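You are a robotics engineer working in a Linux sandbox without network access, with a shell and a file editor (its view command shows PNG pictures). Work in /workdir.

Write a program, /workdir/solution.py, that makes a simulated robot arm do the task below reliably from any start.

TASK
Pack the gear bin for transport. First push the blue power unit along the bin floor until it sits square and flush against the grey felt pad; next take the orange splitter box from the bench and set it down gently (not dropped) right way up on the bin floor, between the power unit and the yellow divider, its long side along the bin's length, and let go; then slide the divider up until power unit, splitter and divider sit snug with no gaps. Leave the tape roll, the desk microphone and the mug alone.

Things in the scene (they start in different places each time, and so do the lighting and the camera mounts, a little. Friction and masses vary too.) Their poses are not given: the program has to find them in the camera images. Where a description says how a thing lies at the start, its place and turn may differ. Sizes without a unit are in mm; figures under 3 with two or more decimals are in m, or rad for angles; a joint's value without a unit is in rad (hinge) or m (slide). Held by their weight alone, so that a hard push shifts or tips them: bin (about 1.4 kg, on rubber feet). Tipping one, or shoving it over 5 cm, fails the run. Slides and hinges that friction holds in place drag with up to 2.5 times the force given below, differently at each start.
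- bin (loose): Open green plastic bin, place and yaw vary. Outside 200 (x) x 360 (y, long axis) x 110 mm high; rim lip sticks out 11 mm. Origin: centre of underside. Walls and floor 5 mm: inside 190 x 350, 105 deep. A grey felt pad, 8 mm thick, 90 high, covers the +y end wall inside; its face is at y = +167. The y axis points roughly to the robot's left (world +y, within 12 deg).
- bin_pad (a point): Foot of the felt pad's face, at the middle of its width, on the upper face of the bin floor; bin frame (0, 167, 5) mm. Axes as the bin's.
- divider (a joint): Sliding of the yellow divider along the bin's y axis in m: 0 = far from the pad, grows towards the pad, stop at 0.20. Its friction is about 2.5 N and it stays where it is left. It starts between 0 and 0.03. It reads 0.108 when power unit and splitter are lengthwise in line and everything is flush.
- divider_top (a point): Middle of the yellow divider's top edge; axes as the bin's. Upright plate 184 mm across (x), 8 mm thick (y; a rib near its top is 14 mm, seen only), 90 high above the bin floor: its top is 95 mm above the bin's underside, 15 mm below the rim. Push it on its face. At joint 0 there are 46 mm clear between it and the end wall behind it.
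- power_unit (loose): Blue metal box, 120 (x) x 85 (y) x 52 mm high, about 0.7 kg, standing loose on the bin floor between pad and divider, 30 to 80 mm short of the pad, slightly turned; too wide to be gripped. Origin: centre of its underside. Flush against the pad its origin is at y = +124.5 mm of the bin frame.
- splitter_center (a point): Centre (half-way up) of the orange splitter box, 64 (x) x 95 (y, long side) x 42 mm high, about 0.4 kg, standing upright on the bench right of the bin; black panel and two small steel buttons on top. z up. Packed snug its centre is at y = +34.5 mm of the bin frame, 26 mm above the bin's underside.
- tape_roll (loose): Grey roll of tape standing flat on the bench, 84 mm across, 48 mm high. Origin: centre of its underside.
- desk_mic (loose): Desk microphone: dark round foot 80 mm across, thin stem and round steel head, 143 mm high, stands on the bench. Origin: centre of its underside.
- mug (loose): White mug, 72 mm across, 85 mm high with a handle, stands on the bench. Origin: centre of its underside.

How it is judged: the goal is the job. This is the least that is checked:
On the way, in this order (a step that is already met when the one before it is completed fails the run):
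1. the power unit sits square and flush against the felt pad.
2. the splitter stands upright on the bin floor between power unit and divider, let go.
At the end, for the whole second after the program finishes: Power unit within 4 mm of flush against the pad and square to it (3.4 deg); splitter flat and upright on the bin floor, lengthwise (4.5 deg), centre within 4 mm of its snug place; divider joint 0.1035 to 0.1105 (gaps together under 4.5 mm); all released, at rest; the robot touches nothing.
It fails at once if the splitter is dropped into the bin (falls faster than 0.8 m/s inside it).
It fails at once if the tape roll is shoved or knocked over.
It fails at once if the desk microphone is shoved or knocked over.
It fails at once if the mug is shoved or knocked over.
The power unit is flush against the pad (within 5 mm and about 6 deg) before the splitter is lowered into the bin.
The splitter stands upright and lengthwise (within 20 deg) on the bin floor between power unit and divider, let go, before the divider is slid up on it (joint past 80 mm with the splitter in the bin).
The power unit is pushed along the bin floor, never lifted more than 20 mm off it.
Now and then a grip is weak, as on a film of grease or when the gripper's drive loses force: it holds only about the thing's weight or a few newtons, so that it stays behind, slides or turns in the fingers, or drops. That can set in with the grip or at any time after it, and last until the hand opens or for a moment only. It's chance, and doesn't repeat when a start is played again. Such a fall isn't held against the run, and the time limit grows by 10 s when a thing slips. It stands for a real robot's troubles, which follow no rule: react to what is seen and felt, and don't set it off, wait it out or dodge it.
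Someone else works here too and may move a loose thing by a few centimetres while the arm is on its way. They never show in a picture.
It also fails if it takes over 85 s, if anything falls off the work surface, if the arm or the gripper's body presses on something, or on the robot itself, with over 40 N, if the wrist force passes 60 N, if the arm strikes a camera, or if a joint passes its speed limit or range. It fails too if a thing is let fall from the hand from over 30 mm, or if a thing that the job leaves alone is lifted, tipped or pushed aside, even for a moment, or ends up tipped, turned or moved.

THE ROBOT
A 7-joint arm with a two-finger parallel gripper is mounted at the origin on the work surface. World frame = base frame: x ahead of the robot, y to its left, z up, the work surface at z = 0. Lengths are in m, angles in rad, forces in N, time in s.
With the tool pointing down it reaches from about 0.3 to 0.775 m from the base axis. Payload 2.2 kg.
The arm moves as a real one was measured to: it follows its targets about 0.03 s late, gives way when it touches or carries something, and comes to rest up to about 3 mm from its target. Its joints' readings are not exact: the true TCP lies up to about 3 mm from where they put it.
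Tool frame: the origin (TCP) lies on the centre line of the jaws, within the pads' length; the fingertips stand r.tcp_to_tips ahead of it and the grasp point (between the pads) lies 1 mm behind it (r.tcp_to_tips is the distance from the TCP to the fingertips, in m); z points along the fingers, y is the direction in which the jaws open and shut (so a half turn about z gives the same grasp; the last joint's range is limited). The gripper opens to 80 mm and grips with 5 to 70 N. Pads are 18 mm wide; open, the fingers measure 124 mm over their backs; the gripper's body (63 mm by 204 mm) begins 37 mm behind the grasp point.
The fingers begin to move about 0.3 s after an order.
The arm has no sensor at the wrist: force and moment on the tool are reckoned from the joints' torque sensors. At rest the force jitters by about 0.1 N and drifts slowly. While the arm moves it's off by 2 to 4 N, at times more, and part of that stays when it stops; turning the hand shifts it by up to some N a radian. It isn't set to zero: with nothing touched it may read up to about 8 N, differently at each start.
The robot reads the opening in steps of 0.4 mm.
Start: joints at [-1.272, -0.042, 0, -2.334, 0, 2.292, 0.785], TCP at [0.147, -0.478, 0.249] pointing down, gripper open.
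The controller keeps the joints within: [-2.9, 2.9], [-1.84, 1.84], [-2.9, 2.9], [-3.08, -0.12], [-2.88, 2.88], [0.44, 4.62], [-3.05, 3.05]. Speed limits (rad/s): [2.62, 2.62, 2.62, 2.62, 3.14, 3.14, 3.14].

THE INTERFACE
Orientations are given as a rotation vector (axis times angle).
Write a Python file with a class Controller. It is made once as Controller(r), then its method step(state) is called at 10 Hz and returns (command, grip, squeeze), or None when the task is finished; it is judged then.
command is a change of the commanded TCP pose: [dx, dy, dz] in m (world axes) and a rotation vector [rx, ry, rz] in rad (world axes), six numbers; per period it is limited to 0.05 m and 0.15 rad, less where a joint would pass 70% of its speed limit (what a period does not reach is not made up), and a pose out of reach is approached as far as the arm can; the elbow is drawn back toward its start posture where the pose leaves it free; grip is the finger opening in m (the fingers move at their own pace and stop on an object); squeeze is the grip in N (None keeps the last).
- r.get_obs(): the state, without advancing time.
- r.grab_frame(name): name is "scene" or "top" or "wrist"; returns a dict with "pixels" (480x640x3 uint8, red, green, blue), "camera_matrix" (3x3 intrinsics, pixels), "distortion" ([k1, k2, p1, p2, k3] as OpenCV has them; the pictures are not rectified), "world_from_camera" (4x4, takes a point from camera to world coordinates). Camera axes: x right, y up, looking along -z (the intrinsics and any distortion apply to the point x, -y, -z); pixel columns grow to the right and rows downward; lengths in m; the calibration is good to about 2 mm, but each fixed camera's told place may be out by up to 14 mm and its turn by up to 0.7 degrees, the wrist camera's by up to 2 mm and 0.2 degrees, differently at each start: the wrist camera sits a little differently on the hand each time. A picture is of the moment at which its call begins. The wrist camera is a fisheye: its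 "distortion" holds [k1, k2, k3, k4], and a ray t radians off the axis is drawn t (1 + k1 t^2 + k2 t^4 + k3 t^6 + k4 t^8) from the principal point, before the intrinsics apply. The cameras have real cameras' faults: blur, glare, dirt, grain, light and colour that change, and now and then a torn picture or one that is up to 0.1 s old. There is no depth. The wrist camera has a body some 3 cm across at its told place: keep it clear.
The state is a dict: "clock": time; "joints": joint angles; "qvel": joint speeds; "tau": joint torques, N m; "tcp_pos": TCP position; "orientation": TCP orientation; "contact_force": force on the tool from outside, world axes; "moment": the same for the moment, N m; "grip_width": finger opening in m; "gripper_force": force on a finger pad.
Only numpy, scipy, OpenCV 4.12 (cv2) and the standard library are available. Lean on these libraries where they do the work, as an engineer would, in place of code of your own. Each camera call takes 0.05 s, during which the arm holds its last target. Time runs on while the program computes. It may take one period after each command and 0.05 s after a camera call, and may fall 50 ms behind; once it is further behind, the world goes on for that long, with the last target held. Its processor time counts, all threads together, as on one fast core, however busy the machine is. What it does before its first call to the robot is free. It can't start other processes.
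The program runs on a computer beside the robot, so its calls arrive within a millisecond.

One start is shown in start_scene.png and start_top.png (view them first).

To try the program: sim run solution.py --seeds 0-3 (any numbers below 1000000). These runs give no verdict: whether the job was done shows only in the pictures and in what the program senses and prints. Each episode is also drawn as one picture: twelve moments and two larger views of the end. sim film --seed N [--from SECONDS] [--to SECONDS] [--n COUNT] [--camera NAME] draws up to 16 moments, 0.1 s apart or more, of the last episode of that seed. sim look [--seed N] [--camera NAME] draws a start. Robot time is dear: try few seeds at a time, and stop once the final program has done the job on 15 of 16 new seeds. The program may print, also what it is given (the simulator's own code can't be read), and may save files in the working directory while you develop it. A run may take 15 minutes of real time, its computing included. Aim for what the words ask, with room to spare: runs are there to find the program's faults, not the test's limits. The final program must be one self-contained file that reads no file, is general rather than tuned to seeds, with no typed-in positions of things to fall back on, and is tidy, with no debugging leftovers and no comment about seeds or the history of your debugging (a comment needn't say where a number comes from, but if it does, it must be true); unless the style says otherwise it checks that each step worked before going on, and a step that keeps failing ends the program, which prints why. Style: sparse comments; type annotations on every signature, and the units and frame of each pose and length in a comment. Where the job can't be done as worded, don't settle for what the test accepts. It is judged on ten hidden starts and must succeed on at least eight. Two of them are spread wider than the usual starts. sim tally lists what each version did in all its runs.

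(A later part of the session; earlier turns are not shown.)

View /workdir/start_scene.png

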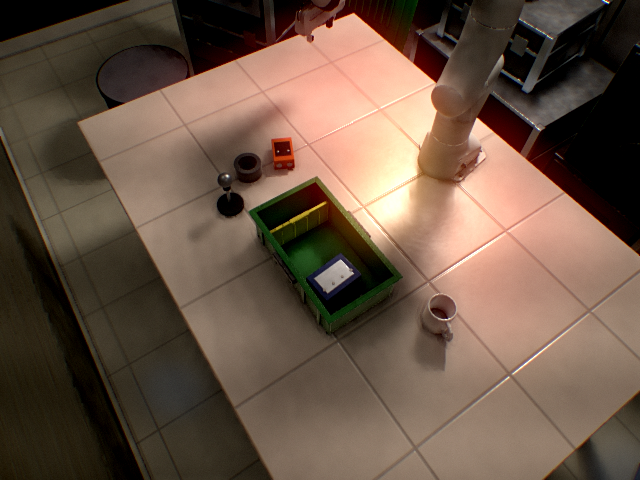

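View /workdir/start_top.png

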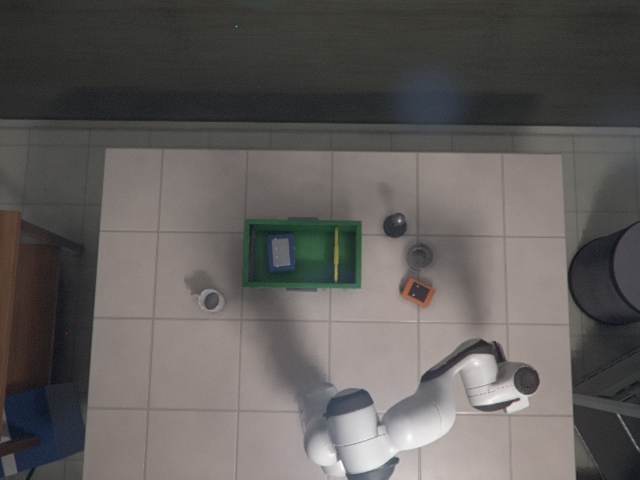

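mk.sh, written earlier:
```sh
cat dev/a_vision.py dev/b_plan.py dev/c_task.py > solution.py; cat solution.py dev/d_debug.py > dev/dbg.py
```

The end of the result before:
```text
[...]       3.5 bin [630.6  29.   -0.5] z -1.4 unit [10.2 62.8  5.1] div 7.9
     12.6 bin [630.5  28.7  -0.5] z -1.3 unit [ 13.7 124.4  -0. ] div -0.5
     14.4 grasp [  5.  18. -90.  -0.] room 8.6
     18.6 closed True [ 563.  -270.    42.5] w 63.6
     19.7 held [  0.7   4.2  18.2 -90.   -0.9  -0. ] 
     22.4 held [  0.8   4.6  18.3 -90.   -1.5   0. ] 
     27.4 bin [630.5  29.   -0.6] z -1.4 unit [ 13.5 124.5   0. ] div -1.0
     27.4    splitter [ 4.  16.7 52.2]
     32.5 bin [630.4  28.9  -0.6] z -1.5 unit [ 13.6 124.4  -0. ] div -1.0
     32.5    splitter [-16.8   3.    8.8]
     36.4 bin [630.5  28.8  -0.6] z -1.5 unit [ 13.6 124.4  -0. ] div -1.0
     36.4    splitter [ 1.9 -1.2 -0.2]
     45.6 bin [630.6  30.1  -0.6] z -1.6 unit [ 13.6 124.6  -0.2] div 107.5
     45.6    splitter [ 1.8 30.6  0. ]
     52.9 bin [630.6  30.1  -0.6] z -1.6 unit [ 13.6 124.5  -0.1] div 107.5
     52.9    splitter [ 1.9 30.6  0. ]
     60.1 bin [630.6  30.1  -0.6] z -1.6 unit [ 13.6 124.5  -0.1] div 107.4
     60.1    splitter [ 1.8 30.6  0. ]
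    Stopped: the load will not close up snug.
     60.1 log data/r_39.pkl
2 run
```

```bash
cd /workdir; cat > dev/t14.py <<'E'
import sys,pickle;sys.path.insert(0,'.')
from solution import *
F=pickle.load(open('data/r_38.pkl','rb'))['frames'];G=pickle.load(open('data/r_39.pkl','rb'))['frames']
ims=[]
for i,x in list(enumerate(F))[4:14]+[(len(G)-1,G[-1])]:
    ims.append(cv2.putText(np.ascontiguousarray(x[2]['pixels'][...,::-1]),'%d %.1f'%(i,x[0]),(5,20),0,.7,(0,255,255),2))
t,cam,f,bl,B,S,at=G[-1];v=View(f,bl);fit=v.locate(SPLITTER,B@pose(0,-.01,FLOOR_Z),.07,1.6)
p=v.around(SPLITTER,fit.at,.01,480);im=np.ascontiguousarray(p.rgb[...,::-1]).astype('u1')
for q in p.project(apply(fit.at,p.outline(SPLITTER,fit.at)[0])): cv2.circle(im,tuple(np.round(q).astype(int)),1,(255,255,0),-1)
ims.append(cv2.resize(im,(640,480)))
cv2.imwrite('m.png',np.vstack([np.hstack(ims[k:k+3]) for k in range(0,12,3)]))
E
python3 dev/t14.py; python3 dev/f.py 38 5.5 8.3 24.3 26 30.5 33
```

View /workdir/m.png

```text
5.5 [-10.4 -41.6  56.7] [-1.4 -1.3  2.5] [ 0.9  3.5 -0.7] w30.4 0
5.6 [-10.4 -41.6  49. ] [-1.3 -1.2  1.6] [ 0.7  3.2 -0.5] w30.4 0
5.7 [-10.4 -41.6  46.1] [-1.1 -1.  -0.3] [-0.2  3.3 -1.4] w30.4 0
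5.8 [-10.4 -41.6  46.1] [-0.4 -1.1 -0.6] [-0.6  3.4 -0.7] w30.4 0
5.9 [-10.4 -35.6  46.1] [ 0.1 -4.7 -0. ] [ 0.5  1.4 -1.1] w30.4 0
6.0 [-10.4 -29.7  46.1] [-0.5 -3.7  0.5] [-0.1  1.4 -1.8] w30.4 1
6.1 [-10.4 -23.7  46.1] [-0.9 -4.2  0.8] [ 0.3  1.8 -2.1] w30.4 1
6.2 [-10.4 -17.7  46.1] [-0.8 -4.3  0.6] [-0.7  0.9 -1.2] w30.4 1
6.3 [-10.4 -11.8  46.1] [-0.6 -4.6  0.6] [ 0.   0.6 -0.4] w30.4 1
6.4 [-10.4  -5.8  46.1] [-0.7 -4.5  0.6] [-0.1 -0.1 -0.4] w30.4 1
6.5 [-10.4   0.2  46.1] [-0.8 -4.3  0.6] [ 1.1  1.3 -1. ] w30.4 1
6.6 [-10.4   6.1  46.1] [-0.7 -4.4  0.6] [ 0.3  0.8 -1.3] w30.4 1
6.7 [-10.4  12.1  46.1] [-0.7 -4.5  0.6] [ 0.7  0.7 -0.2] w30.4 1
6.8 [-10.4  18.1  46.1] [-0.7 -4.5  0.6] [ 1.   0.6 -1. ] w30.4 1
6.9 [-10.4  24.   46.1] [-0.7 -4.4  0.6] [ 0.4  1.3 -0.9] w30.4 1
7.0 [-10.4  30.   46.1] [-0.7 -4.4  0.5] [ 0.1  1.1 -0.9] w30.4 1
7.1 [-10.4  30.   53.5] [-0.4 -0.3 -4.9] [-0.4  2.5 -2.5] w30.4 0
7.2 [-10.4  30.   69.8] [ 2.4 -0.1 -9.5] [ 1.3  3.7 -3.7] w30.4 0
7.3 [-10.4  30.   86.1] [ 3.6 -1.3 -4.3] [ 0.5  3.4 -2.1] w30.4 0
7.4 [-10.4  30.   93.6] [ 1.4 -1.   3.6] [-0.1  4.1  1.1] w30.4 0
7.5 [-9.6 24.7 93.4] [-1.4  2.5  3.5] [-0.4  5.4  0.4] w30.4 0
7.6 [-7.7 11.3 93.2] [-2.4  5.9 -1.1] [-1.   6.3 -2. ] w30.4 0
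7.7 [-5.2 -6.  92.8] [-0.2  3.1 -1.4] [ 0.5  4.1 -1.7] w30.4 0
7.8 [ -2.7 -23.4  92.4] [ 0.5 -1.4 -1.1] [ 1.4  3.5 -0. ] w24.5 0
7.9 [ -0.8 -36.7  92.1] [-0.6 -3.1 -0.2] [ 0.9  4.1 -0.9] w20.5 0
8.0 [  0.  -42.1  92. ] [ 0.3 -4.6  1.2] [ 2.   2.7 -0.2] w20.1 0
8.1 [  0.  -46.   89.1] [ 0.2 -1.4  2.7] [0.9 4.4 0.4] w20.1 0
8.2 [  0.  -53.2  83.9] [-0.8  3.5  3.2] [1.  5.6 0.1] w20.1 0

24.4 [-109.9 -444.5   20.7] [-0.2 -0.7 -2.6] [ 1.2  0.1 -4.9] w63.6 50
24.5 [-109.9 -444.5   28.3] [ 0.1 -0.7 -7.6] [ 1.9  0.2 -7.8] w63.6 50
24.6 [-109.9 -444.5   39.8] [ 1.  -1.  -8.3] [ 1.5 -0.6 -7.2] w63.6 50
24.7 [-109.9 -444.5   54.4] [ 1.4 -1.1 -6.6] [ 0.7  0.1 -6.2] w63.6 50
24.8 [-109.9 -444.5   71.2] [ 1.3 -0.8 -6.5] [ 1.5  0.2 -5.1] w63.6 50
24.9 [-109.9 -444.5   89.3] [ 1.4 -0.6 -7.5] [ 0.5 -0.4 -6.6] w63.6 50
25.0 [-109.9 -444.5  107.9] [ 1.5 -0.7 -7.5] [ 1.1 -0.3 -5.3] w63.6 50
25.1 [-109.9 -444.5  126. ] [ 1.4 -0.7 -6.6] [ 0.5 -0.  -6.1] w63.6 50
25.2 [-109.9 -444.5  142.8] [ 1.  -0.3 -5.9] [ 1.5 -1.6 -5.7] w63.6 50
25.3 [-109.9 -444.5  157.4] [ 0.4  0.1 -5.6] [ 0.8 -0.4 -5.9] w63.6 50
25.4 [-109.9 -444.5  169. ] [ 0.2  0.1 -4.7] [ 1.6 -1.3 -6.3] w63.6 50
25.5 [-109.9 -444.5  176.5] [ 0.2 -0.  -3.4] [ 2.4 -0.2 -6.7] w63.6 50
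25.6 [-109.9 -444.5  179.2] [-0.1 -0.  -1.9] [ 2.   0.8 -6. ] w63.6 50
25.7 [-109.9 -444.5  179.2] [-0.4  0.  -1.9] [ 2.1  0.5 -7.3] w63.6 50
25.8 [-108.9 -440.3  179.2] [-0.8 -2.6 -2.3] [ 1.3 -0.6 -5.8] w63.6 50
25.9 [-106.1 -428.5  179.2] [-1.1 -6.5 -3.3] [ 0.7 -2.4 -5.4] w63.6 50

30.6 [-0.  22.2 24.7] [-0.3  0.1  1. ] [ 2.5  2.5 -4.9] w63.6 50
30.7 [-0.  22.2 23.1] [-0.4  0.1  2.5] [ 2.6  2.5 -4.3] w63.6 50
30.8 [-0.  22.2 21.6] [-1.   0.1  2.9] [ 2.3  2.7 -4.2] w63.6 50
30.9 [-0.  22.2 20.1] [-0.8  0.1  3.4] [ 2.4  2.1 -1.7] w63.6 50
31.0 [-0.  22.2 18.5] [-0.8  0.1  4.9] [0.5 2.  2.9] w63.6 50
31.1 [-0.  22.2 18.5] [-0.7  0.1  4.9] [-0.7  1.7  4.1] w64.0 20
31.2 [-0.  22.2 18.5] [-0.7  0.1  4.8] [-1.4  1.2  5.7] w64.0 20
31.3 [-0.  22.2 18.5] [-0.7  0.1  4.9] [-0.5  1.9  4.2] w64.0 20
31.4 [-0.  22.2 18.5] [-0.2  0.3  4.4] [1.8 2.2 0.3] w69.9 0
31.5 [-0.  22.2 18.5] [-0.2  0.2  3.7] [1.9 2.2 0.1] w75.1 0
31.6 [-0.  22.2 24. ] [ 0.7  0.5 -0.4] [ 1.2  1.7 -1.8] w75.8 0
31.7 [-0.  22.2 37.9] [ 2.6  0.9 -5.2] [ 1.5  2.4 -4.3] w75.8 0
31.8 [-0.  22.2 55.9] [ 3.5  0.6 -3.7] [ 1.9  2.6 -1.4] w75.8 0
31.9 [-0.  22.2 73.9] [3.  0.3 0.2] [ 2.2  1.3 -1.3] w75.8 0
32.0 [-0.  22.2 87.7] [2.1 0.3 2.3] [ 2.5  2.3 -1. ] w75.8 0
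32.1 [-0.  22.2 93.2] [1.6 0.2 4.5] [2.4 1.9 0. ] w75.8 0
32.2 [-1.7 22.1 95.2] [2.4 0.3 3.1] [ 2.2  2.7 -1.1] w75.8 0
32.3 [ -6.3  21.9 100.4] [ 3.7  1.2 -1.3] [ 2.4  1.9 -1.5] w75.8 0
32.4 [-13.   21.6 107.9] [ 4.8  2.4 -1.2] [ 3.   2.1 -1.5] w75.8 0
32.5 [-20.9  21.3 116.9] [4.5 1.9 0.6] [ 2.7  3.7 -0.6] w75.8 0
32.6 [-29.1  20.9 126.3] [4.4 1.4 0.9] [ 2.   2.6 -1. ] w75.8 0
32.7 [-37.   20.6 135.3] [4.1 1.4 0.5] [ 0.7  3.9 -1.8] w75.8 0
32.8 [-43.7  20.3 142.8] [3.6 1.1 1.2] [ 1.9  3.3 -2.9] w75.8 0
32.9 [-48.3  20.1 148.1] [2.5 0.8 2.5] [ 1.3  3.9 -2. ] w75.8 0
33.0 [-50.  20. 150.] [1.2 0.4 3.7] [ 1.4  4.3 -1.3] w75.8 0
```

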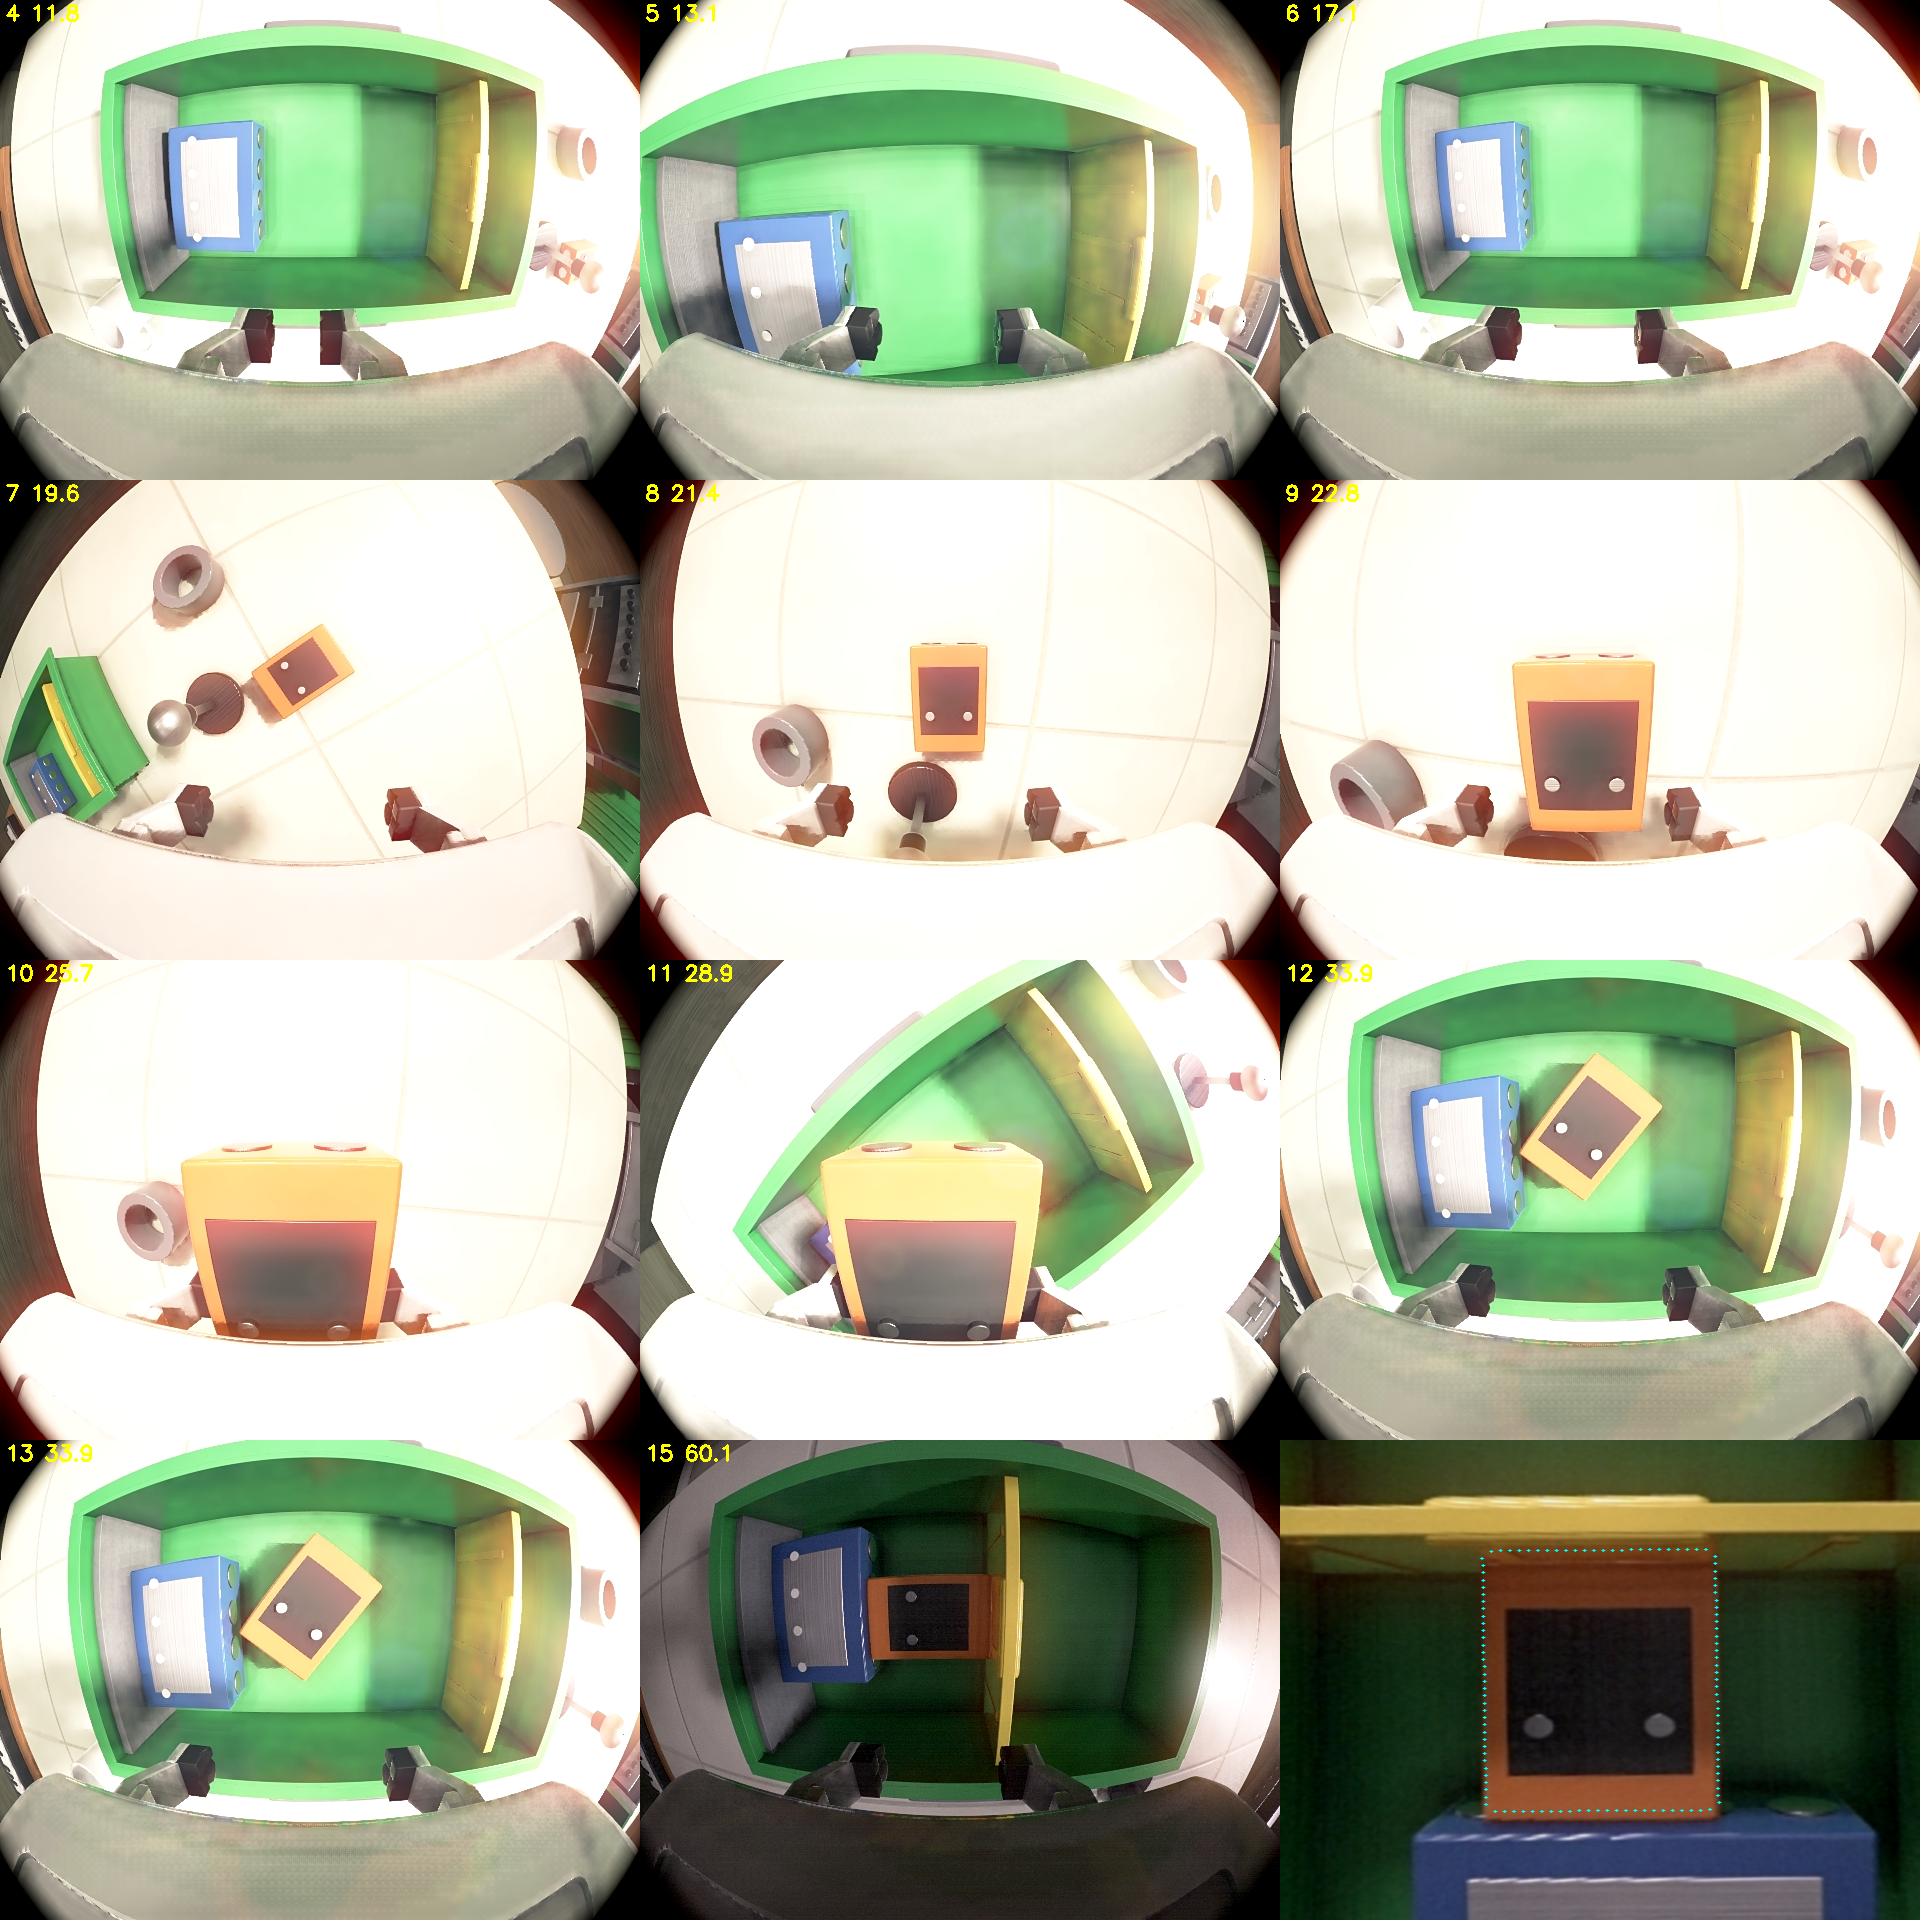

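```bash
cd /workdir; cat > dev/t15.py <<'E'
import sys,pickle;sys.path.insert(0,'.')
from solution import *
np.set_printoptions(precision=1,suppress=True,linewidth=200)
for n in (17,19,20,22,24,33,38,39):
  F=pickle.load(open(f'data/r_{n}.pkl','rb'))['frames']
  i=[i for i,x in enumerate(F) if x[1]=='wrist' and (np.linalg.inv(x[4])@x[6])[1,3]<-.15 and x[6][2,3]>.16][0]
  v=View(*F[i][2:4]);S=v.locate(SPLITTER,pose(*F[i][5][:2,3],F[i][4][2,3]),.09,1.6).at
  p=v.around(SPLITTER,S,0,400);o=[]
  for ax,lim in((0,.029),(1,.040)):
    s=np.arange(-lim,lim,.0001);P=np.zeros((9,len(s),3));P[...,2]=.042;P[...,ax]=s;P[...,1-ax]=np.linspace(-.01,.005,9)[:,None]
    r=np.median(sample(p.rgb[...,0].copy(),p.project(apply(S,P.reshape(-1,3))).reshape(9,-1,2)),0);g=r[10:]-r[:-10];h=len(g)//2
    o+=[s[5+g[:h//2].argmin()]*1e3,s[5+len(g)-h//2+g[-(h//2):].argmax()]*1e3]
  print(n,np.array(o))
E
python3 dev/t15.py
```

```text
17 [-25.1  24.7 -29.4  30.3]
19 [-25.2  24.6 -29.7  30.3]
20 [-24.9  24.9 -29.8  29.7]
22 [-25.2  25.1 -29.5  30.2]
24 [-25.   24.7 -29.6  30.4]
33 [-24.7  25.2 -30.1  30. ]
38 [-24.9  24.9 -30.9  28.8]
39 [-24.6  25.1 -29.5  30.5]
```

```bash
cd /workdir; cp solution.py /tmp/old.py; PYTHONPATH=dev python3 - <<'E'
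from sub import *
V='dev/a_vision.py'
sub(V,("is the outline\n","is the outline\n    mark: Shape | None = None  # a patch on it that is fitted along with the outline\n"),
("        return np.linalg.norm(self.points[:, :2], axis=1).max()\n","""        return np.linalg.norm(self.points[:, :2], axis=1).max()

    @property
    def parts(self) -> list[Shape]:
        return [self, self.mark] if self.mark else [self]
"""),
("SPLITTER = Shape((1.0, -0.8, -0.2), block(SPLITTER_SIZE - BEVEL))","PANEL = Shape((-1.0, -0.2, 0.3), block(PANEL_SIZE)[1::2])\nSPLITTER = Shape((1.0, -0.55, -0.45), block(SPLITTER_SIZE - BEVEL), PANEL)"),
("BEVEL = 0.001","PANEL_SIZE = np.array([0.050, 0.060, 0.042])  # the splitter's black panel and its height\nBEVEL = 0.001"),
("""        field = plan.edges(plan.tint(shape), 0.06)
""","""        fields = [plan.edges(plan.tint(part), 0.06) for part in shape.parts]
"""),("np.zeros(field.shape[:2], np.uint8)","np.zeros(plan.seen.shape, np.uint8)"),
("""            points, normals = plan.outline(shape, at)
            votes = correlate(field, plan.project(apply(at, points)) - middle, normals)
""","""            outlines = [plan.outline(part, at) for part in shape.parts]
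            votes = sum(correlate(field, plan.project(apply(at, points)) - middle, normals)
                        for field, (points, normals) in zip(fields, outlines))
"""),
("""counts, 0)


def sample""","""counts, 0)

    def trace(self, shape: Shape, tint: Array, at: Array, reach: int) -> tuple[Array, Array, Array, int]:
        \"\"\"Look for edges within `reach` pixels of the outline of a shape at a world pose.

        Returns the outline points (m, own frame) that have one, their normals, the edges' pixels,
        and how many points were in view.
        \"\"\"
        points, normals = self.outline(shape, at)
        pixels = self.project(apply(at, points))
        along = np.arange(-reach, reach + 0.1, 0.5)
        probes = pixels[:, None] + along[None, :, None] * normals[:, None]
        profile = sample(tint, probes)
        drop = profile[:, :-6] - profile[:, 6:]
        peak = drop.max(axis=1)
        crest = np.maximum(drop - 0.8 * peak[:, None], 0) + 1e-9
        edges = pixels + normals * (crest @ along[3:-3] / crest.sum(axis=1))[:, None]
        visible = sample(self.seen, probes[:, 2 * reach - 6:2 * reach + 7]).min(axis=1) > 0.99
        use = visible & (peak > max(0.015, 0.25 * np.percentile(peak, 80)))
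        return points[use], normals[use], edges[use], visible.sum()


def sample"""))
between(V,"        colour = plan.tint(shape)\n","    def locate",'''        tints = [plan.tint(part) for part in shape.parts]
        support, tolerance = 0.0, max(0.0015, 0.0025 * (plan.eye[2] - plan.z))
        for reach in (16, 7, 4):
            *traced, in_view = zip(*(plan.trace(part, tint, model(values), reach)
                                     for part, tint in zip(shape.parts, tints)))
            points, normals, edges = map(np.vstack, traced)
            if len(points) < 15:
                return Fit(values, model(values), 0.0)

            def misfit(trial: Array) -> Array:
                return np.sum((plan.project(apply(model(trial), points)) - edges) * normals, axis=1)

            result = least_squares(misfit, values, loss="cauchy", f_scale=reach / 5, x_scale="jac",
                                   ftol=1e-3, max_nfev=8)
            values = result.x
            support = np.sum(np.abs(result.fun) * plan.scale < tolerance) / sum(in_view)
        return Fit(values, model(values), support)

''')
between(V,"    def shows_panel","    def without","")
T='dev/c_task.py'
sub(T,("""        if not self.bin_view.shows_panel(fit.at):
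            raise Failure("the splitter is not the right way up")
""",""),("self.inspect_bin(0.15)","self.inspect_bin()"),("GOOD_FIT = 0.45","GOOD_FIT = 0.58  # least support; a splitter that does not show its panel stays below it"),
("""        fit, view = yield from self.see("fallen splitter",
                                        lambda""","""        fit, _ = yield from self.see("fallen splitter standing upright",
                                     lambda"""),
("if not view.shows_panel(fit.at) or abs(x)","if abs(x)"),
("the splitter slipped and stands neither on the bench nor on the bin floor","the splitter has fallen into the bin out of the fingers' reach"),
("fit.support > 0.6 and","fit.support > GOOD_FIT and"),
("""        level = view.locate(BIN, self.bin, 0.06, 0.15)
        return view.fit(BIN, lambda v: pose(v[0], v[1], v[3], v[2]), np.r_[level.values, self.bin[2, 3]])
""","""        starts = planar(self.bin), view.locate(BIN, self.bin, 0.06, 0.15).values
        fits = [view.fit(BIN, lambda v: pose(v[0], v[1], v[3], v[2]), np.r_[start, self.bin[2, 3]])
                for start in starts]
        return max(fits, key=lambda fit: fit.support)
"""),
("see_in_bin(\"splitter\", lambda v: v.locate(SPLITTER, near, 0.07, 1.6))","see_in_bin(\"splitter standing upright in the bin\",\n                                         lambda v: v.locate(SPLITTER, near, 0.07, 1.6))"))
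E
sh dev/mk.sh; cat > dev/reg.py <<'E'
import sys,pickle,time;sys.path[:0]=['.','/tmp']
import solution as N, old as O, numpy as np, types
np.set_printoptions(precision=2,suppress=True,linewidth=200)
R={}
U=[1e3,1e3,57.3]
for n in list(range(9,25))+list(range(33,40)):
  F=pickle.load(open(f'data/r_{n}.pkl','rb'))['frames'];carried=False
  for i,(t,cam,f,bl,B,S,at) in enumerate(F):
    p=N.hand_coordinates(np.linalg.inv(B)@at);o=[]
    w=np.linalg.norm(bl[1][0]-bl[2][0])+.004 if bl else 0; hold=abs(w-.0636)<.002
    if hold: carried=True
    for M in (O,N):
        v=M.View(f,bl);c=M.Controller.__new__(M.Controller);c.bin=B;c.splitter=S
        if cam=='top':
            if i!=1: break
            k='top';r=v.without(M.apply(B,M.BIN.points)).locate(M.SPLITTER,M.pose(B[0,3],B[1,3]-.45),.28,1.6);o+=[*M.planar(r.at)*U,r.support]
        elif hold:
            k='held';c.arm=types.SimpleNamespace(at=at);h=M.grasp(1 if p[3]>.5 else -1,.008,.024);r=c.check_grip(v,h);q=M.hand_coordinates(r);o+=[q[1]*1e3,q[2]*1e3,q[4]*57.3,float(r is not h)]
        elif p[1]<-.15:
            k='high' if at[2,3]>.1 else 'low';r=c.measure_splitter(v) if k=='high' else v.locate(M.SPLITTER,S,.04,.5);o+=[*M.planar(np.linalg.inv(S)@r.at)*U,r.support]
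        elif carried and p[2]>.13:
            k='inbin';b=c.measure_bin(v);c.bin=b.at;r=v.locate(M.SPLITTER,b.at@M.pose(0,-.01,.005),.07,1.6);o+=[*c.in_bin(r.at)*U,r.support]
            if M is N and b.support<.8: print('bin',n,t,b.support)
    if o: R.setdefault(k,[]).append([n,t]+o)
for k,a in R.items():
    a=np.array(a);print(k,len(a),'support min/p5 old',a[:,5].min().round(2),np.percentile(a[:,5],5).round(2),'new',a[:,9].min().round(2),np.percentile(a[:,9],5).round(2))
    print(a[(abs(a[:,2:5]-a[:,6:9]).max(1)>2)|(a[:,9]<.75)])
print('held new range',np.array(R['held'])[:,6:9].min(0),np.array(R['held'])[:,6:9].max(0)); print('low new',np.abs(np.array(R['low'])[:,6:9]).max(0))
E
python3 dev/reg.py
```

```text
bin 38 33.8667 0.48695652173913045
bin 39 27.4083 0.7611940298507462
bin 39 32.4583 0.7611940298507462
bin 39 36.3667 0.746268656716418
bin 39 45.5833 0.746268656716418
bin 39 52.925 0.746268656716418
bin 39 60.0583 0.746268656716418
top 23 support min/p5 old 0.77 0.82 new 0.95 0.97
[[  15.      0.    620.47 -137.26   32.15    0.98  617.71 -134.17   32.01    1.  ]
 [  17.      0.    522.88 -270.86   -1.09    0.99  522.05 -268.8    -0.22    1.  ]
 [  21.      0.    537.55 -314.19  -19.15    0.98  536.03 -312.38  -16.05    0.99]
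 [  23.      0.    557.88 -409.62   19.63    0.77  554.83 -402.7    20.14    0.97]
 [  24.      0.    460.15 -397.11   -3.09    0.99  459.57 -392.36   -2.84    1.  ]]
high 85 support min/p5 old 0.22 0.42 new 0.14 0.36
[[  38.     33.87 -108.98  110.34   46.42    0.27 -105.88   42.52   86.35    0.14]
 [  38.     34.07  -96.78  123.4    46.07    0.22 -105.04   42.31   86.13    0.14]
 [  38.     35.22  -83.82  119.03   85.39    0.3   -86.79  115.48   85.64    0.19]
 [  38.     35.37  -83.59  119.17   85.54    0.32  -87.12  115.73   89.54    0.22]
 [  38.     36.22  -81.59  117.99   85.96    0.32  -60.14  112.44   84.95    0.19]]
low 39 support min/p5 old 0.63 0.64 new 0.68 0.68
[[ 11.    17.27  -0.18   4.6   -0.22   0.93  -0.11   0.42  -0.18   0.94]
 [ 14.    23.28  -0.31   5.48  -0.1    0.93  -0.19   0.41  -0.08   0.92]
 [ 17.    17.84  -0.43   3.88  -0.06   0.9   -0.43   0.38  -0.04   0.94]
 [ 33.    27.02  -0.75  -6.49   0.05   0.85  -0.73  -0.47   0.01   0.96]
 [ 33.    29.38  -0.77  -6.38  -0.02   0.85  -0.75  -0.41  -0.07   0.96]
 [ 33.    31.78  -0.78  -6.57  -0.01   0.86  -0.76  -0.41  -0.06   0.96]
 [ 33.    34.16  -0.8   -6.45  -0.02   0.85  -0.77  -0.39  -0.07   0.96]
 [ 33.    36.51  -0.78  -6.44   0.01   0.85  -0.77  -0.42  -0.05   0.96]
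 [ 34.    25.8   -0.66   0.18  -0.43   0.65  -0.72   0.26  -0.33   0.68]
 [ 34.    30.75  -0.66  -0.16  -0.56   0.64  -0.71  -0.06  -0.47   0.68]
 [ 34.    35.6   -0.65  -0.03  -0.52   0.63  -0.69  -0.03  -0.42   0.69]
 [ 34.    40.51  -0.66   0.02  -0.46   0.63  -0.7    0.09  -0.38   0.68]
 [ 34.    45.36  -0.64   0.08  -0.47   0.64  -0.69   0.16  -0.36   0.68]
 [ 35.    28.69  -0.94 -11.87  -0.58   0.9   -0.65  -0.64  -0.14   0.89]
 [ 39.    17.16  -0.21   4.76  -0.04   0.91  -0.08   0.69  -0.02   0.92]]
held 40 support min/p5 old 1.0 1.0 new 1.0 1.0
[[11.   19.82  4.44 17.59 -0.09  1.    8.21 16.45  2.39  1.  ]
 [12.   29.8   3.37 17.88 -0.78  1.    5.78 14.13  7.95  1.  ]
 [13.   29.41  3.24 17.92 -0.75  1.    5.66 14.22  8.02  1.  ]
 [22.   24.51  6.56 17.34 -0.07  1.    9.35 16.51  1.77  1.  ]
 [38.   28.92 12.   10.46  0.7   1.   11.19 16.71 -0.58  1.  ]]
inbin 83 support min/p5 old 0.44 0.74 new 0.19 0.9
[[ 38.    33.87 -11.55  43.95 -89.28   0.44  61.51  74.54  -0.03   0.19]
 [ 39.    45.58   1.85  30.61   0.     0.59   1.72  34.5    0.14   0.9 ]
 [ 39.    52.92   1.85  30.61   0.     0.59   1.7   34.52   0.07   0.9 ]
 [ 39.    60.06   1.85  30.61   0.     0.59   1.67  34.49   0.07   0.9 ]]
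held new range [ 4.39 14.13 -0.89] [11.19 20.39  8.02]
low new [1.01 0.81 0.47]
```

```bash
cd /workdir; cat > dev/t16.py <<'E'
import sys,pickle,types;sys.path.insert(0,'.')
from solution import *
def dr(v,sh,at,m):
    p=v.around(sh,at,m,500);o=[np.ascontiguousarray(p.rgb[...,::-1]*(.6+.4*p.seen[...,None])).astype('u1')]
    for q in sh.parts:
        t=p.tint(q);o.append(np.dstack([(t-t.min())/np.ptp(t)*255]*3).astype('u1'))
        for x in p.project(apply(at,p.outline(q,at)[0])): cv2.circle(o[0],tuple(np.round(x).astype(int)),1,(0,0,255),-1)
    o+=[o[0]*0]*(3-len(o));return np.hstack([cv2.resize(i,(500,500)) for i in o])
rows=[]
t,cam,f,bl,B,S,at=pickle.load(open('data/r_38.pkl','rb'))['frames'][12];v=View(f,bl);c=Controller.__new__(Controller);c.bin=B
b=c.measure_bin(v);print(planar(B),B[2,3],b.values,b.support);rows.append(dr(v,BIN,b.at,.01))
for n,tt in((13,29.4),(11,19.8)):
  t,cam,f,bl,B,S,at=min(pickle.load(open(f'data/r_{n}.pkl','rb'))['frames'],key=lambda x:abs(x[0]-tt));v=View(f,bl)
  c.arm=types.SimpleNamespace(at=at);h=c.check_grip(v,grasp(-1,.008,.024));rows.append(dr(View(f,bl[:1]),SPLITTER,at@np.linalg.inv(h),0))
cv2.imwrite('m.png',np.vstack(rows))
E
python3 dev/t16.py
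```

View /workdir/m.png

```text
[0.52417951 0.14058347 0.02601117] -0.0012317938909034234 [ 0.76671591  0.64378188  0.02347549 -0.36834897] 0.48695652173913045
```

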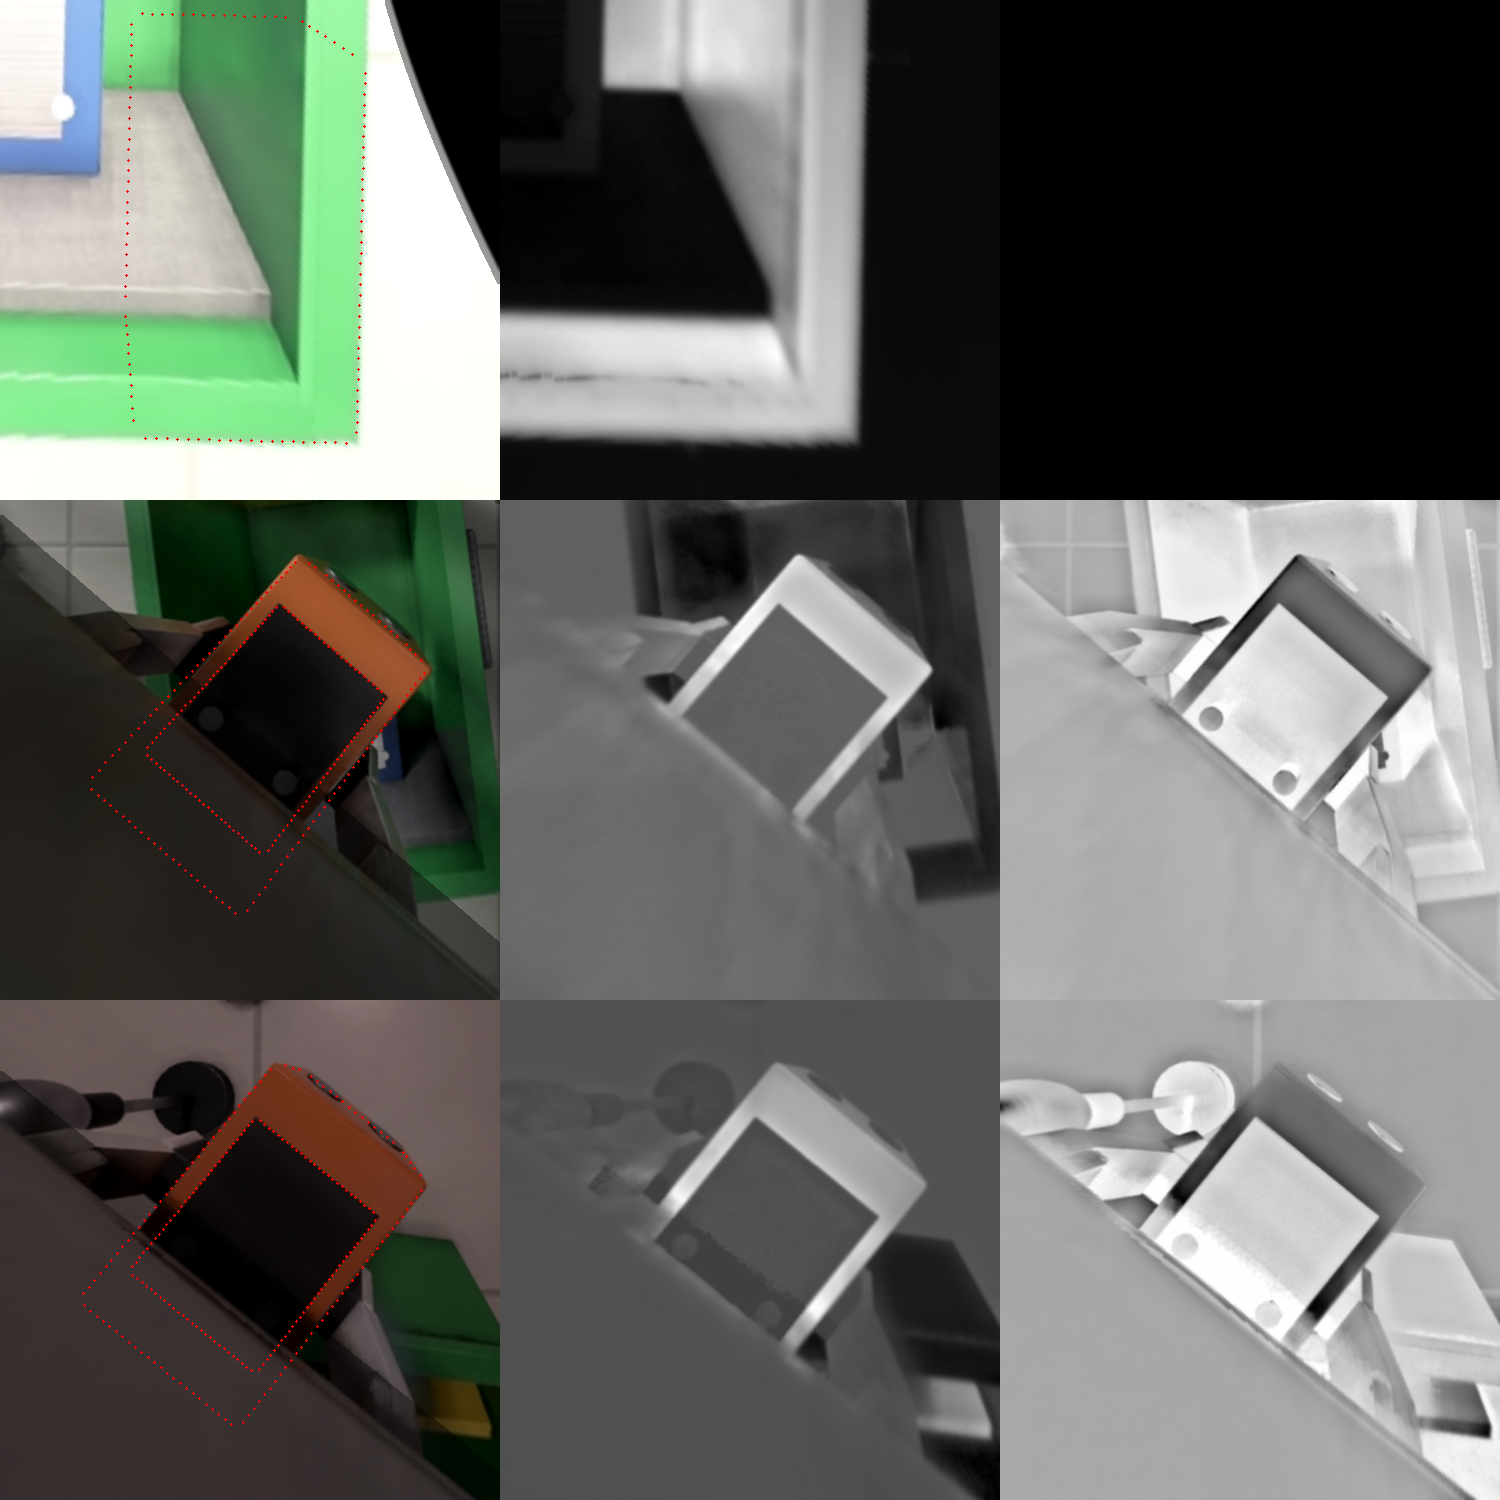

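```bash
cd /workdir; PYTHONPATH=dev python3 - <<'E'
from sub import *
V='dev/a_vision.py';T='dev/c_task.py'
sub(V,("""                return np.sum((plan.project(apply(model(trial), points)) - edges) * normals, axis=1)
""","""                across = np.sum((plan.project(apply(model(trial), points)) - edges) * normals, axis=1)
                return np.r_[across, (trial - values) / 0.01]  # holds what the edges leave free
"""),("np.abs(result.fun) * plan.scale","np.abs(result.fun[:len(points)]) * plan.scale"),
("0.25 * np.percentile","0.15 * np.percentile"))
between(T,"    def measure_bin","    def measure_divider",'''    def measure_bin(self, view: View) -> Fit:
        return view.locate(BIN, self.bin, 0.06, 0.15)

    def level_bin(self) -> Steps:
        """Fit the bin's height too, which takes up the error in the arm's reckoning of its own."""

        def measure(view: View) -> Fit:
            start = np.r_[self.measure_bin(view).values, 0.0]
            fit = view.fit(BIN, lambda v: pose(v[0], v[1], v[3], v[2]), start)
            fit.support *= abs(fit.values[3]) < 0.008
            return fit

        yield from self.arm.go(self.bin @ hand(-0.05, 0.02, 0.24))
        fit, _ = yield from self.see("bin", measure)
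        self.bin = fit.at

''')
sub(T,('''    def inspect_bin(self, height: float = 0.19) -> Steps:
        """Look into the bin with the fingertips `height` (m) above the bench."""
        yield from self.arm.go(self.bin @ hand(-0.05, 0.02, height))''','''    def inspect_bin(self) -> Steps:
        """Look into the bin and measure it, the power unit and the divider."""
        yield from self.arm.go(self.bin @ hand(-0.05, 0.02, 0.19))'''),
("        yield from self.inspect_bin(0.24)\n","        yield from self.inspect_bin()\n"),
("        yield from self.find_roughly()\n","        yield from self.find_roughly()\n        yield from self.level_bin()\n"),
("view.fit(SPLITTER, lambda v: pads","view.fit(PANEL, lambda v: pads"),
("        view = View(view.frame, view.blinds[:1])  # the fingers are behind its edges\n","        view = View(view.frame, view.blinds[:1])  # the fingers are below the panel\n"))
E
sh dev/mk.sh; python3 dev/reg.py | grep -v "^ \[ 3[345]\.  "; python3 dev/t13.py | head -2
```

```text
bin 38 33.8667 0.7164179104477612
top 23 support min/p5 old 0.77 0.82 new 0.95 0.97
[[  15.      0.    620.47 -137.26   32.15    0.98  617.7  -134.16   32.      1.  ]
 [  17.      0.    522.88 -270.86   -1.09    0.99  522.03 -268.8    -0.36    1.  ]
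 [  21.      0.    537.55 -314.19  -19.15    0.98  536.02 -312.4   -16.15    1.  ]
 [  23.      0.    557.88 -409.62   19.63    0.77  554.83 -402.71   20.13    0.97]
 [  24.      0.    460.15 -397.11   -3.09    0.99  459.57 -392.36   -2.86    1.  ]]
high 85 support min/p5 old 0.22 0.42 new 0.14 0.34
[[  38.     33.87 -108.98  110.34   46.42    0.27 -106.     42.49   85.74    0.14]
 [  38.     34.07  -96.78  123.4    46.07    0.22 -105.89   42.38   85.74    0.14]
 [  38.     35.22  -83.82  119.03   85.39    0.3   -86.85  115.48   85.97    0.19]
 [  38.     35.37  -83.59  119.17   85.54    0.32  -86.86  115.43   86.13    0.19]
 [  38.     36.22  -81.59  117.99   85.96    0.32  -60.08  112.33   84.69    0.19]]
low 39 support min/p5 old 0.63 0.64 new 0.75 0.76
[[ 11.    17.27  -0.18   4.6   -0.22   0.93  -0.11   0.42  -0.18   0.94]
 [ 14.    23.28  -0.31   5.48  -0.1    0.93  -0.19   0.42  -0.08   0.94]
 [ 17.    17.84  -0.43   3.88  -0.06   0.9   -0.43   0.38  -0.04   0.94]
 [ 39.    17.16  -0.21   4.76  -0.04   0.91  -0.07   0.69  -0.05   0.95]]
held 40 support min/p5 old 1.0 1.0 new 1.0 1.0
[[11.   19.82  4.44 17.59 -0.09  1.    9.72 17.26 -0.05  1.  ]
 [12.   29.8   3.37 17.88 -0.78  1.   10.34 17.28 -0.12  1.  ]
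 [13.   29.41  3.24 17.92 -0.75  1.   10.25 17.37 -0.14  1.  ]
 [22.   24.51  6.56 17.34 -0.07  1.   10.44 17.16 -0.02  1.  ]
 [38.   28.92 12.   10.46  0.7   1.   10.9  16.75 -0.16  1.  ]]
inbin 83 support min/p5 old 0.44 0.74 new 0.9 0.9
[[ 38.    33.87 -11.55  43.95 -89.28   0.44   8.04  17.8   51.91   0.99]
 [ 39.    45.58   1.85  30.61   0.     0.59   1.8   34.55   0.16   0.9 ]
 [ 39.    52.92   1.85  30.61   0.     0.59   1.7   34.53   0.09   0.9 ]
 [ 39.    60.06   1.85  30.61   0.     0.59   1.67  34.51   0.09   0.9 ]]
held new range [ 4.52 16.53 -0.16] [10.9  21.01  4.17]
low new [1.01 0.79 0.35]
184 min [ 9.    3.11  0.56  0.72 -2.1   0.33 -1.95  0.66 -1.97  0.67]
p5 [10.    3.27  0.85  0.77 -1.45  0.65 -1.39  0.69 -1.4   0.7 ]
```

```bash
cd /workdir; cat > dev/stress.py <<'E'
import sys,pickle,types;sys.path[:0]=['.']
from solution import *
np.set_printoptions(precision=2,suppress=True,linewidth=200)
U=np.array([1e3,1e3,57.3]);rng=np.random.default_rng(0);bad={};tot={}
def expose(f,target):
    x=(f['pixels']/255.)**2.2;g=target/np.mean(x[:330,60:580]);y=np.clip(x*g,0,1)**(1/2.2)*255+rng.normal(0,2.5,x.shape)
    return dict(f,pixels=y.clip(0,255).astype('u1'))
sw=[]
for n in list(range(13,25))+[33,36,38,39]:
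  F=pickle.load(open(f'data/r_{n}.pkl','rb'))['frames'];carried=False
  for i,(t,cam,f,bl,B,S,at) in enumerate(F):
    if cam=='top' or n==38 and t>33.88: continue
    p=hand_coordinates(np.linalg.inv(B)@at);w=np.linalg.norm(bl[1][0]-bl[2][0])+.004;hold=abs(w-.0636)<.002;carried|=hold
    c=Controller.__new__(Controller);c.bin=B;c.splitter=S;c.arm=types.SimpleNamespace(at=at)
    if i==2: B=c.bin=F[3][4]
    M={}
    if hold:
        if p[3]<.5 and p[1]<-.15:
          for sl,a in((.0,.3),(0,-.3),(-.012,0),(-.008,-.6),(-.008,.6)):
            h=pose(z=0)@grasp(-1,.008,.024)@pose(z=-.009)@pose(pitch=a)@pose(z=.009-sl);q=hand_coordinates(c.check_grip(View(f,bl),h));sw.append([sl,a,abs(q[4])<.12 and abs(q[2]-.018)<.005])
        continue
    if p[1]<-.15 and at[2,3]>.1:
        M['spl']=c.measure_splitter
        def cl(v):
            k=Clutter(S[:2,3]);k.add(v.without(apply(S,SPLITTER.points),apply(B,BIN.points)));a,b=k.places();return Fit(0,pose(*b),1.)
        if at[2,3]>.21: M['mic']=cl
    elif abs(p[1])<.1 and p[2]>.13:
        M={'bin':c.measure_bin,'unit':c.measure_unit,'div':c.measure_divider}
        if carried: M['inbin']=lambda v:v.locate(SPLITTER,B@pose(0,-.01,.005),.07,1.6)
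    for k,m in M.items():
        r0=m(View(f,bl))
        for e in(.03,.6 if p[1]>-.15 else 1.3):
            r=m(View(expose(f,e),bl));d=abs(planar(r.at)-planar(r0.at))*U;tot[k,e]=tot.get((k,e),0)+1
            if r.support<=GOOD_FIT or d.max()>(4.5 if k=='mic' else 2): bad.setdefault((k,e),[]).append((n,round(t),round(float(r.support),2),round(float(d.max()),1)))
for k in tot: print(k,tot[k],bad.get(k,[]))
sw=np.array(sw);print(sw[:,2].reshape(-1,5).mean(0))
E
python3 dev/stress.py
```

```text
('bin', 0.03) 95 []
('bin', 0.6) 95 [(19, 29, 0.33, 8.1), (19, 34, 0.3, 8.2), (19, 38, 0.31, 8.0), (19, 47, 0.32, 8.1), (24, 47, 0.32, 8.5)]
('unit', 0.03) 95 []
('unit', 0.6) 95 []
('div', 0.03) 95 []
('div', 0.6) 95 [(13, 54, 0.48, 0.2), (14, 52, 0.51, 0.2), (16, 59, 0.51, 0.1), (17, 46, 0.51, 0.2), (19, 47, 0.53, 0.2), (21, 48, 0.5, 0.1), (22, 47, 0.47, 0.1), (23, 49, 0.53, 0.3), (36, 58, 0.46, 0.3), (38, 34, 0.58, 0.1)]
('spl', 0.03) 50 [(38, 34, 0.29, 2.6)]
('spl', 1.3) 50 [(38, 34, 0.06, 178.6)]
('mic', 0.03) 16 []
('mic', 1.3) 16 [(19, 15, 1.0, 6.0)]
('inbin', 0.03) 59 []
('inbin', 0.6) 59 []
[0.93 0.93 0.73 1.   0.  ]
```

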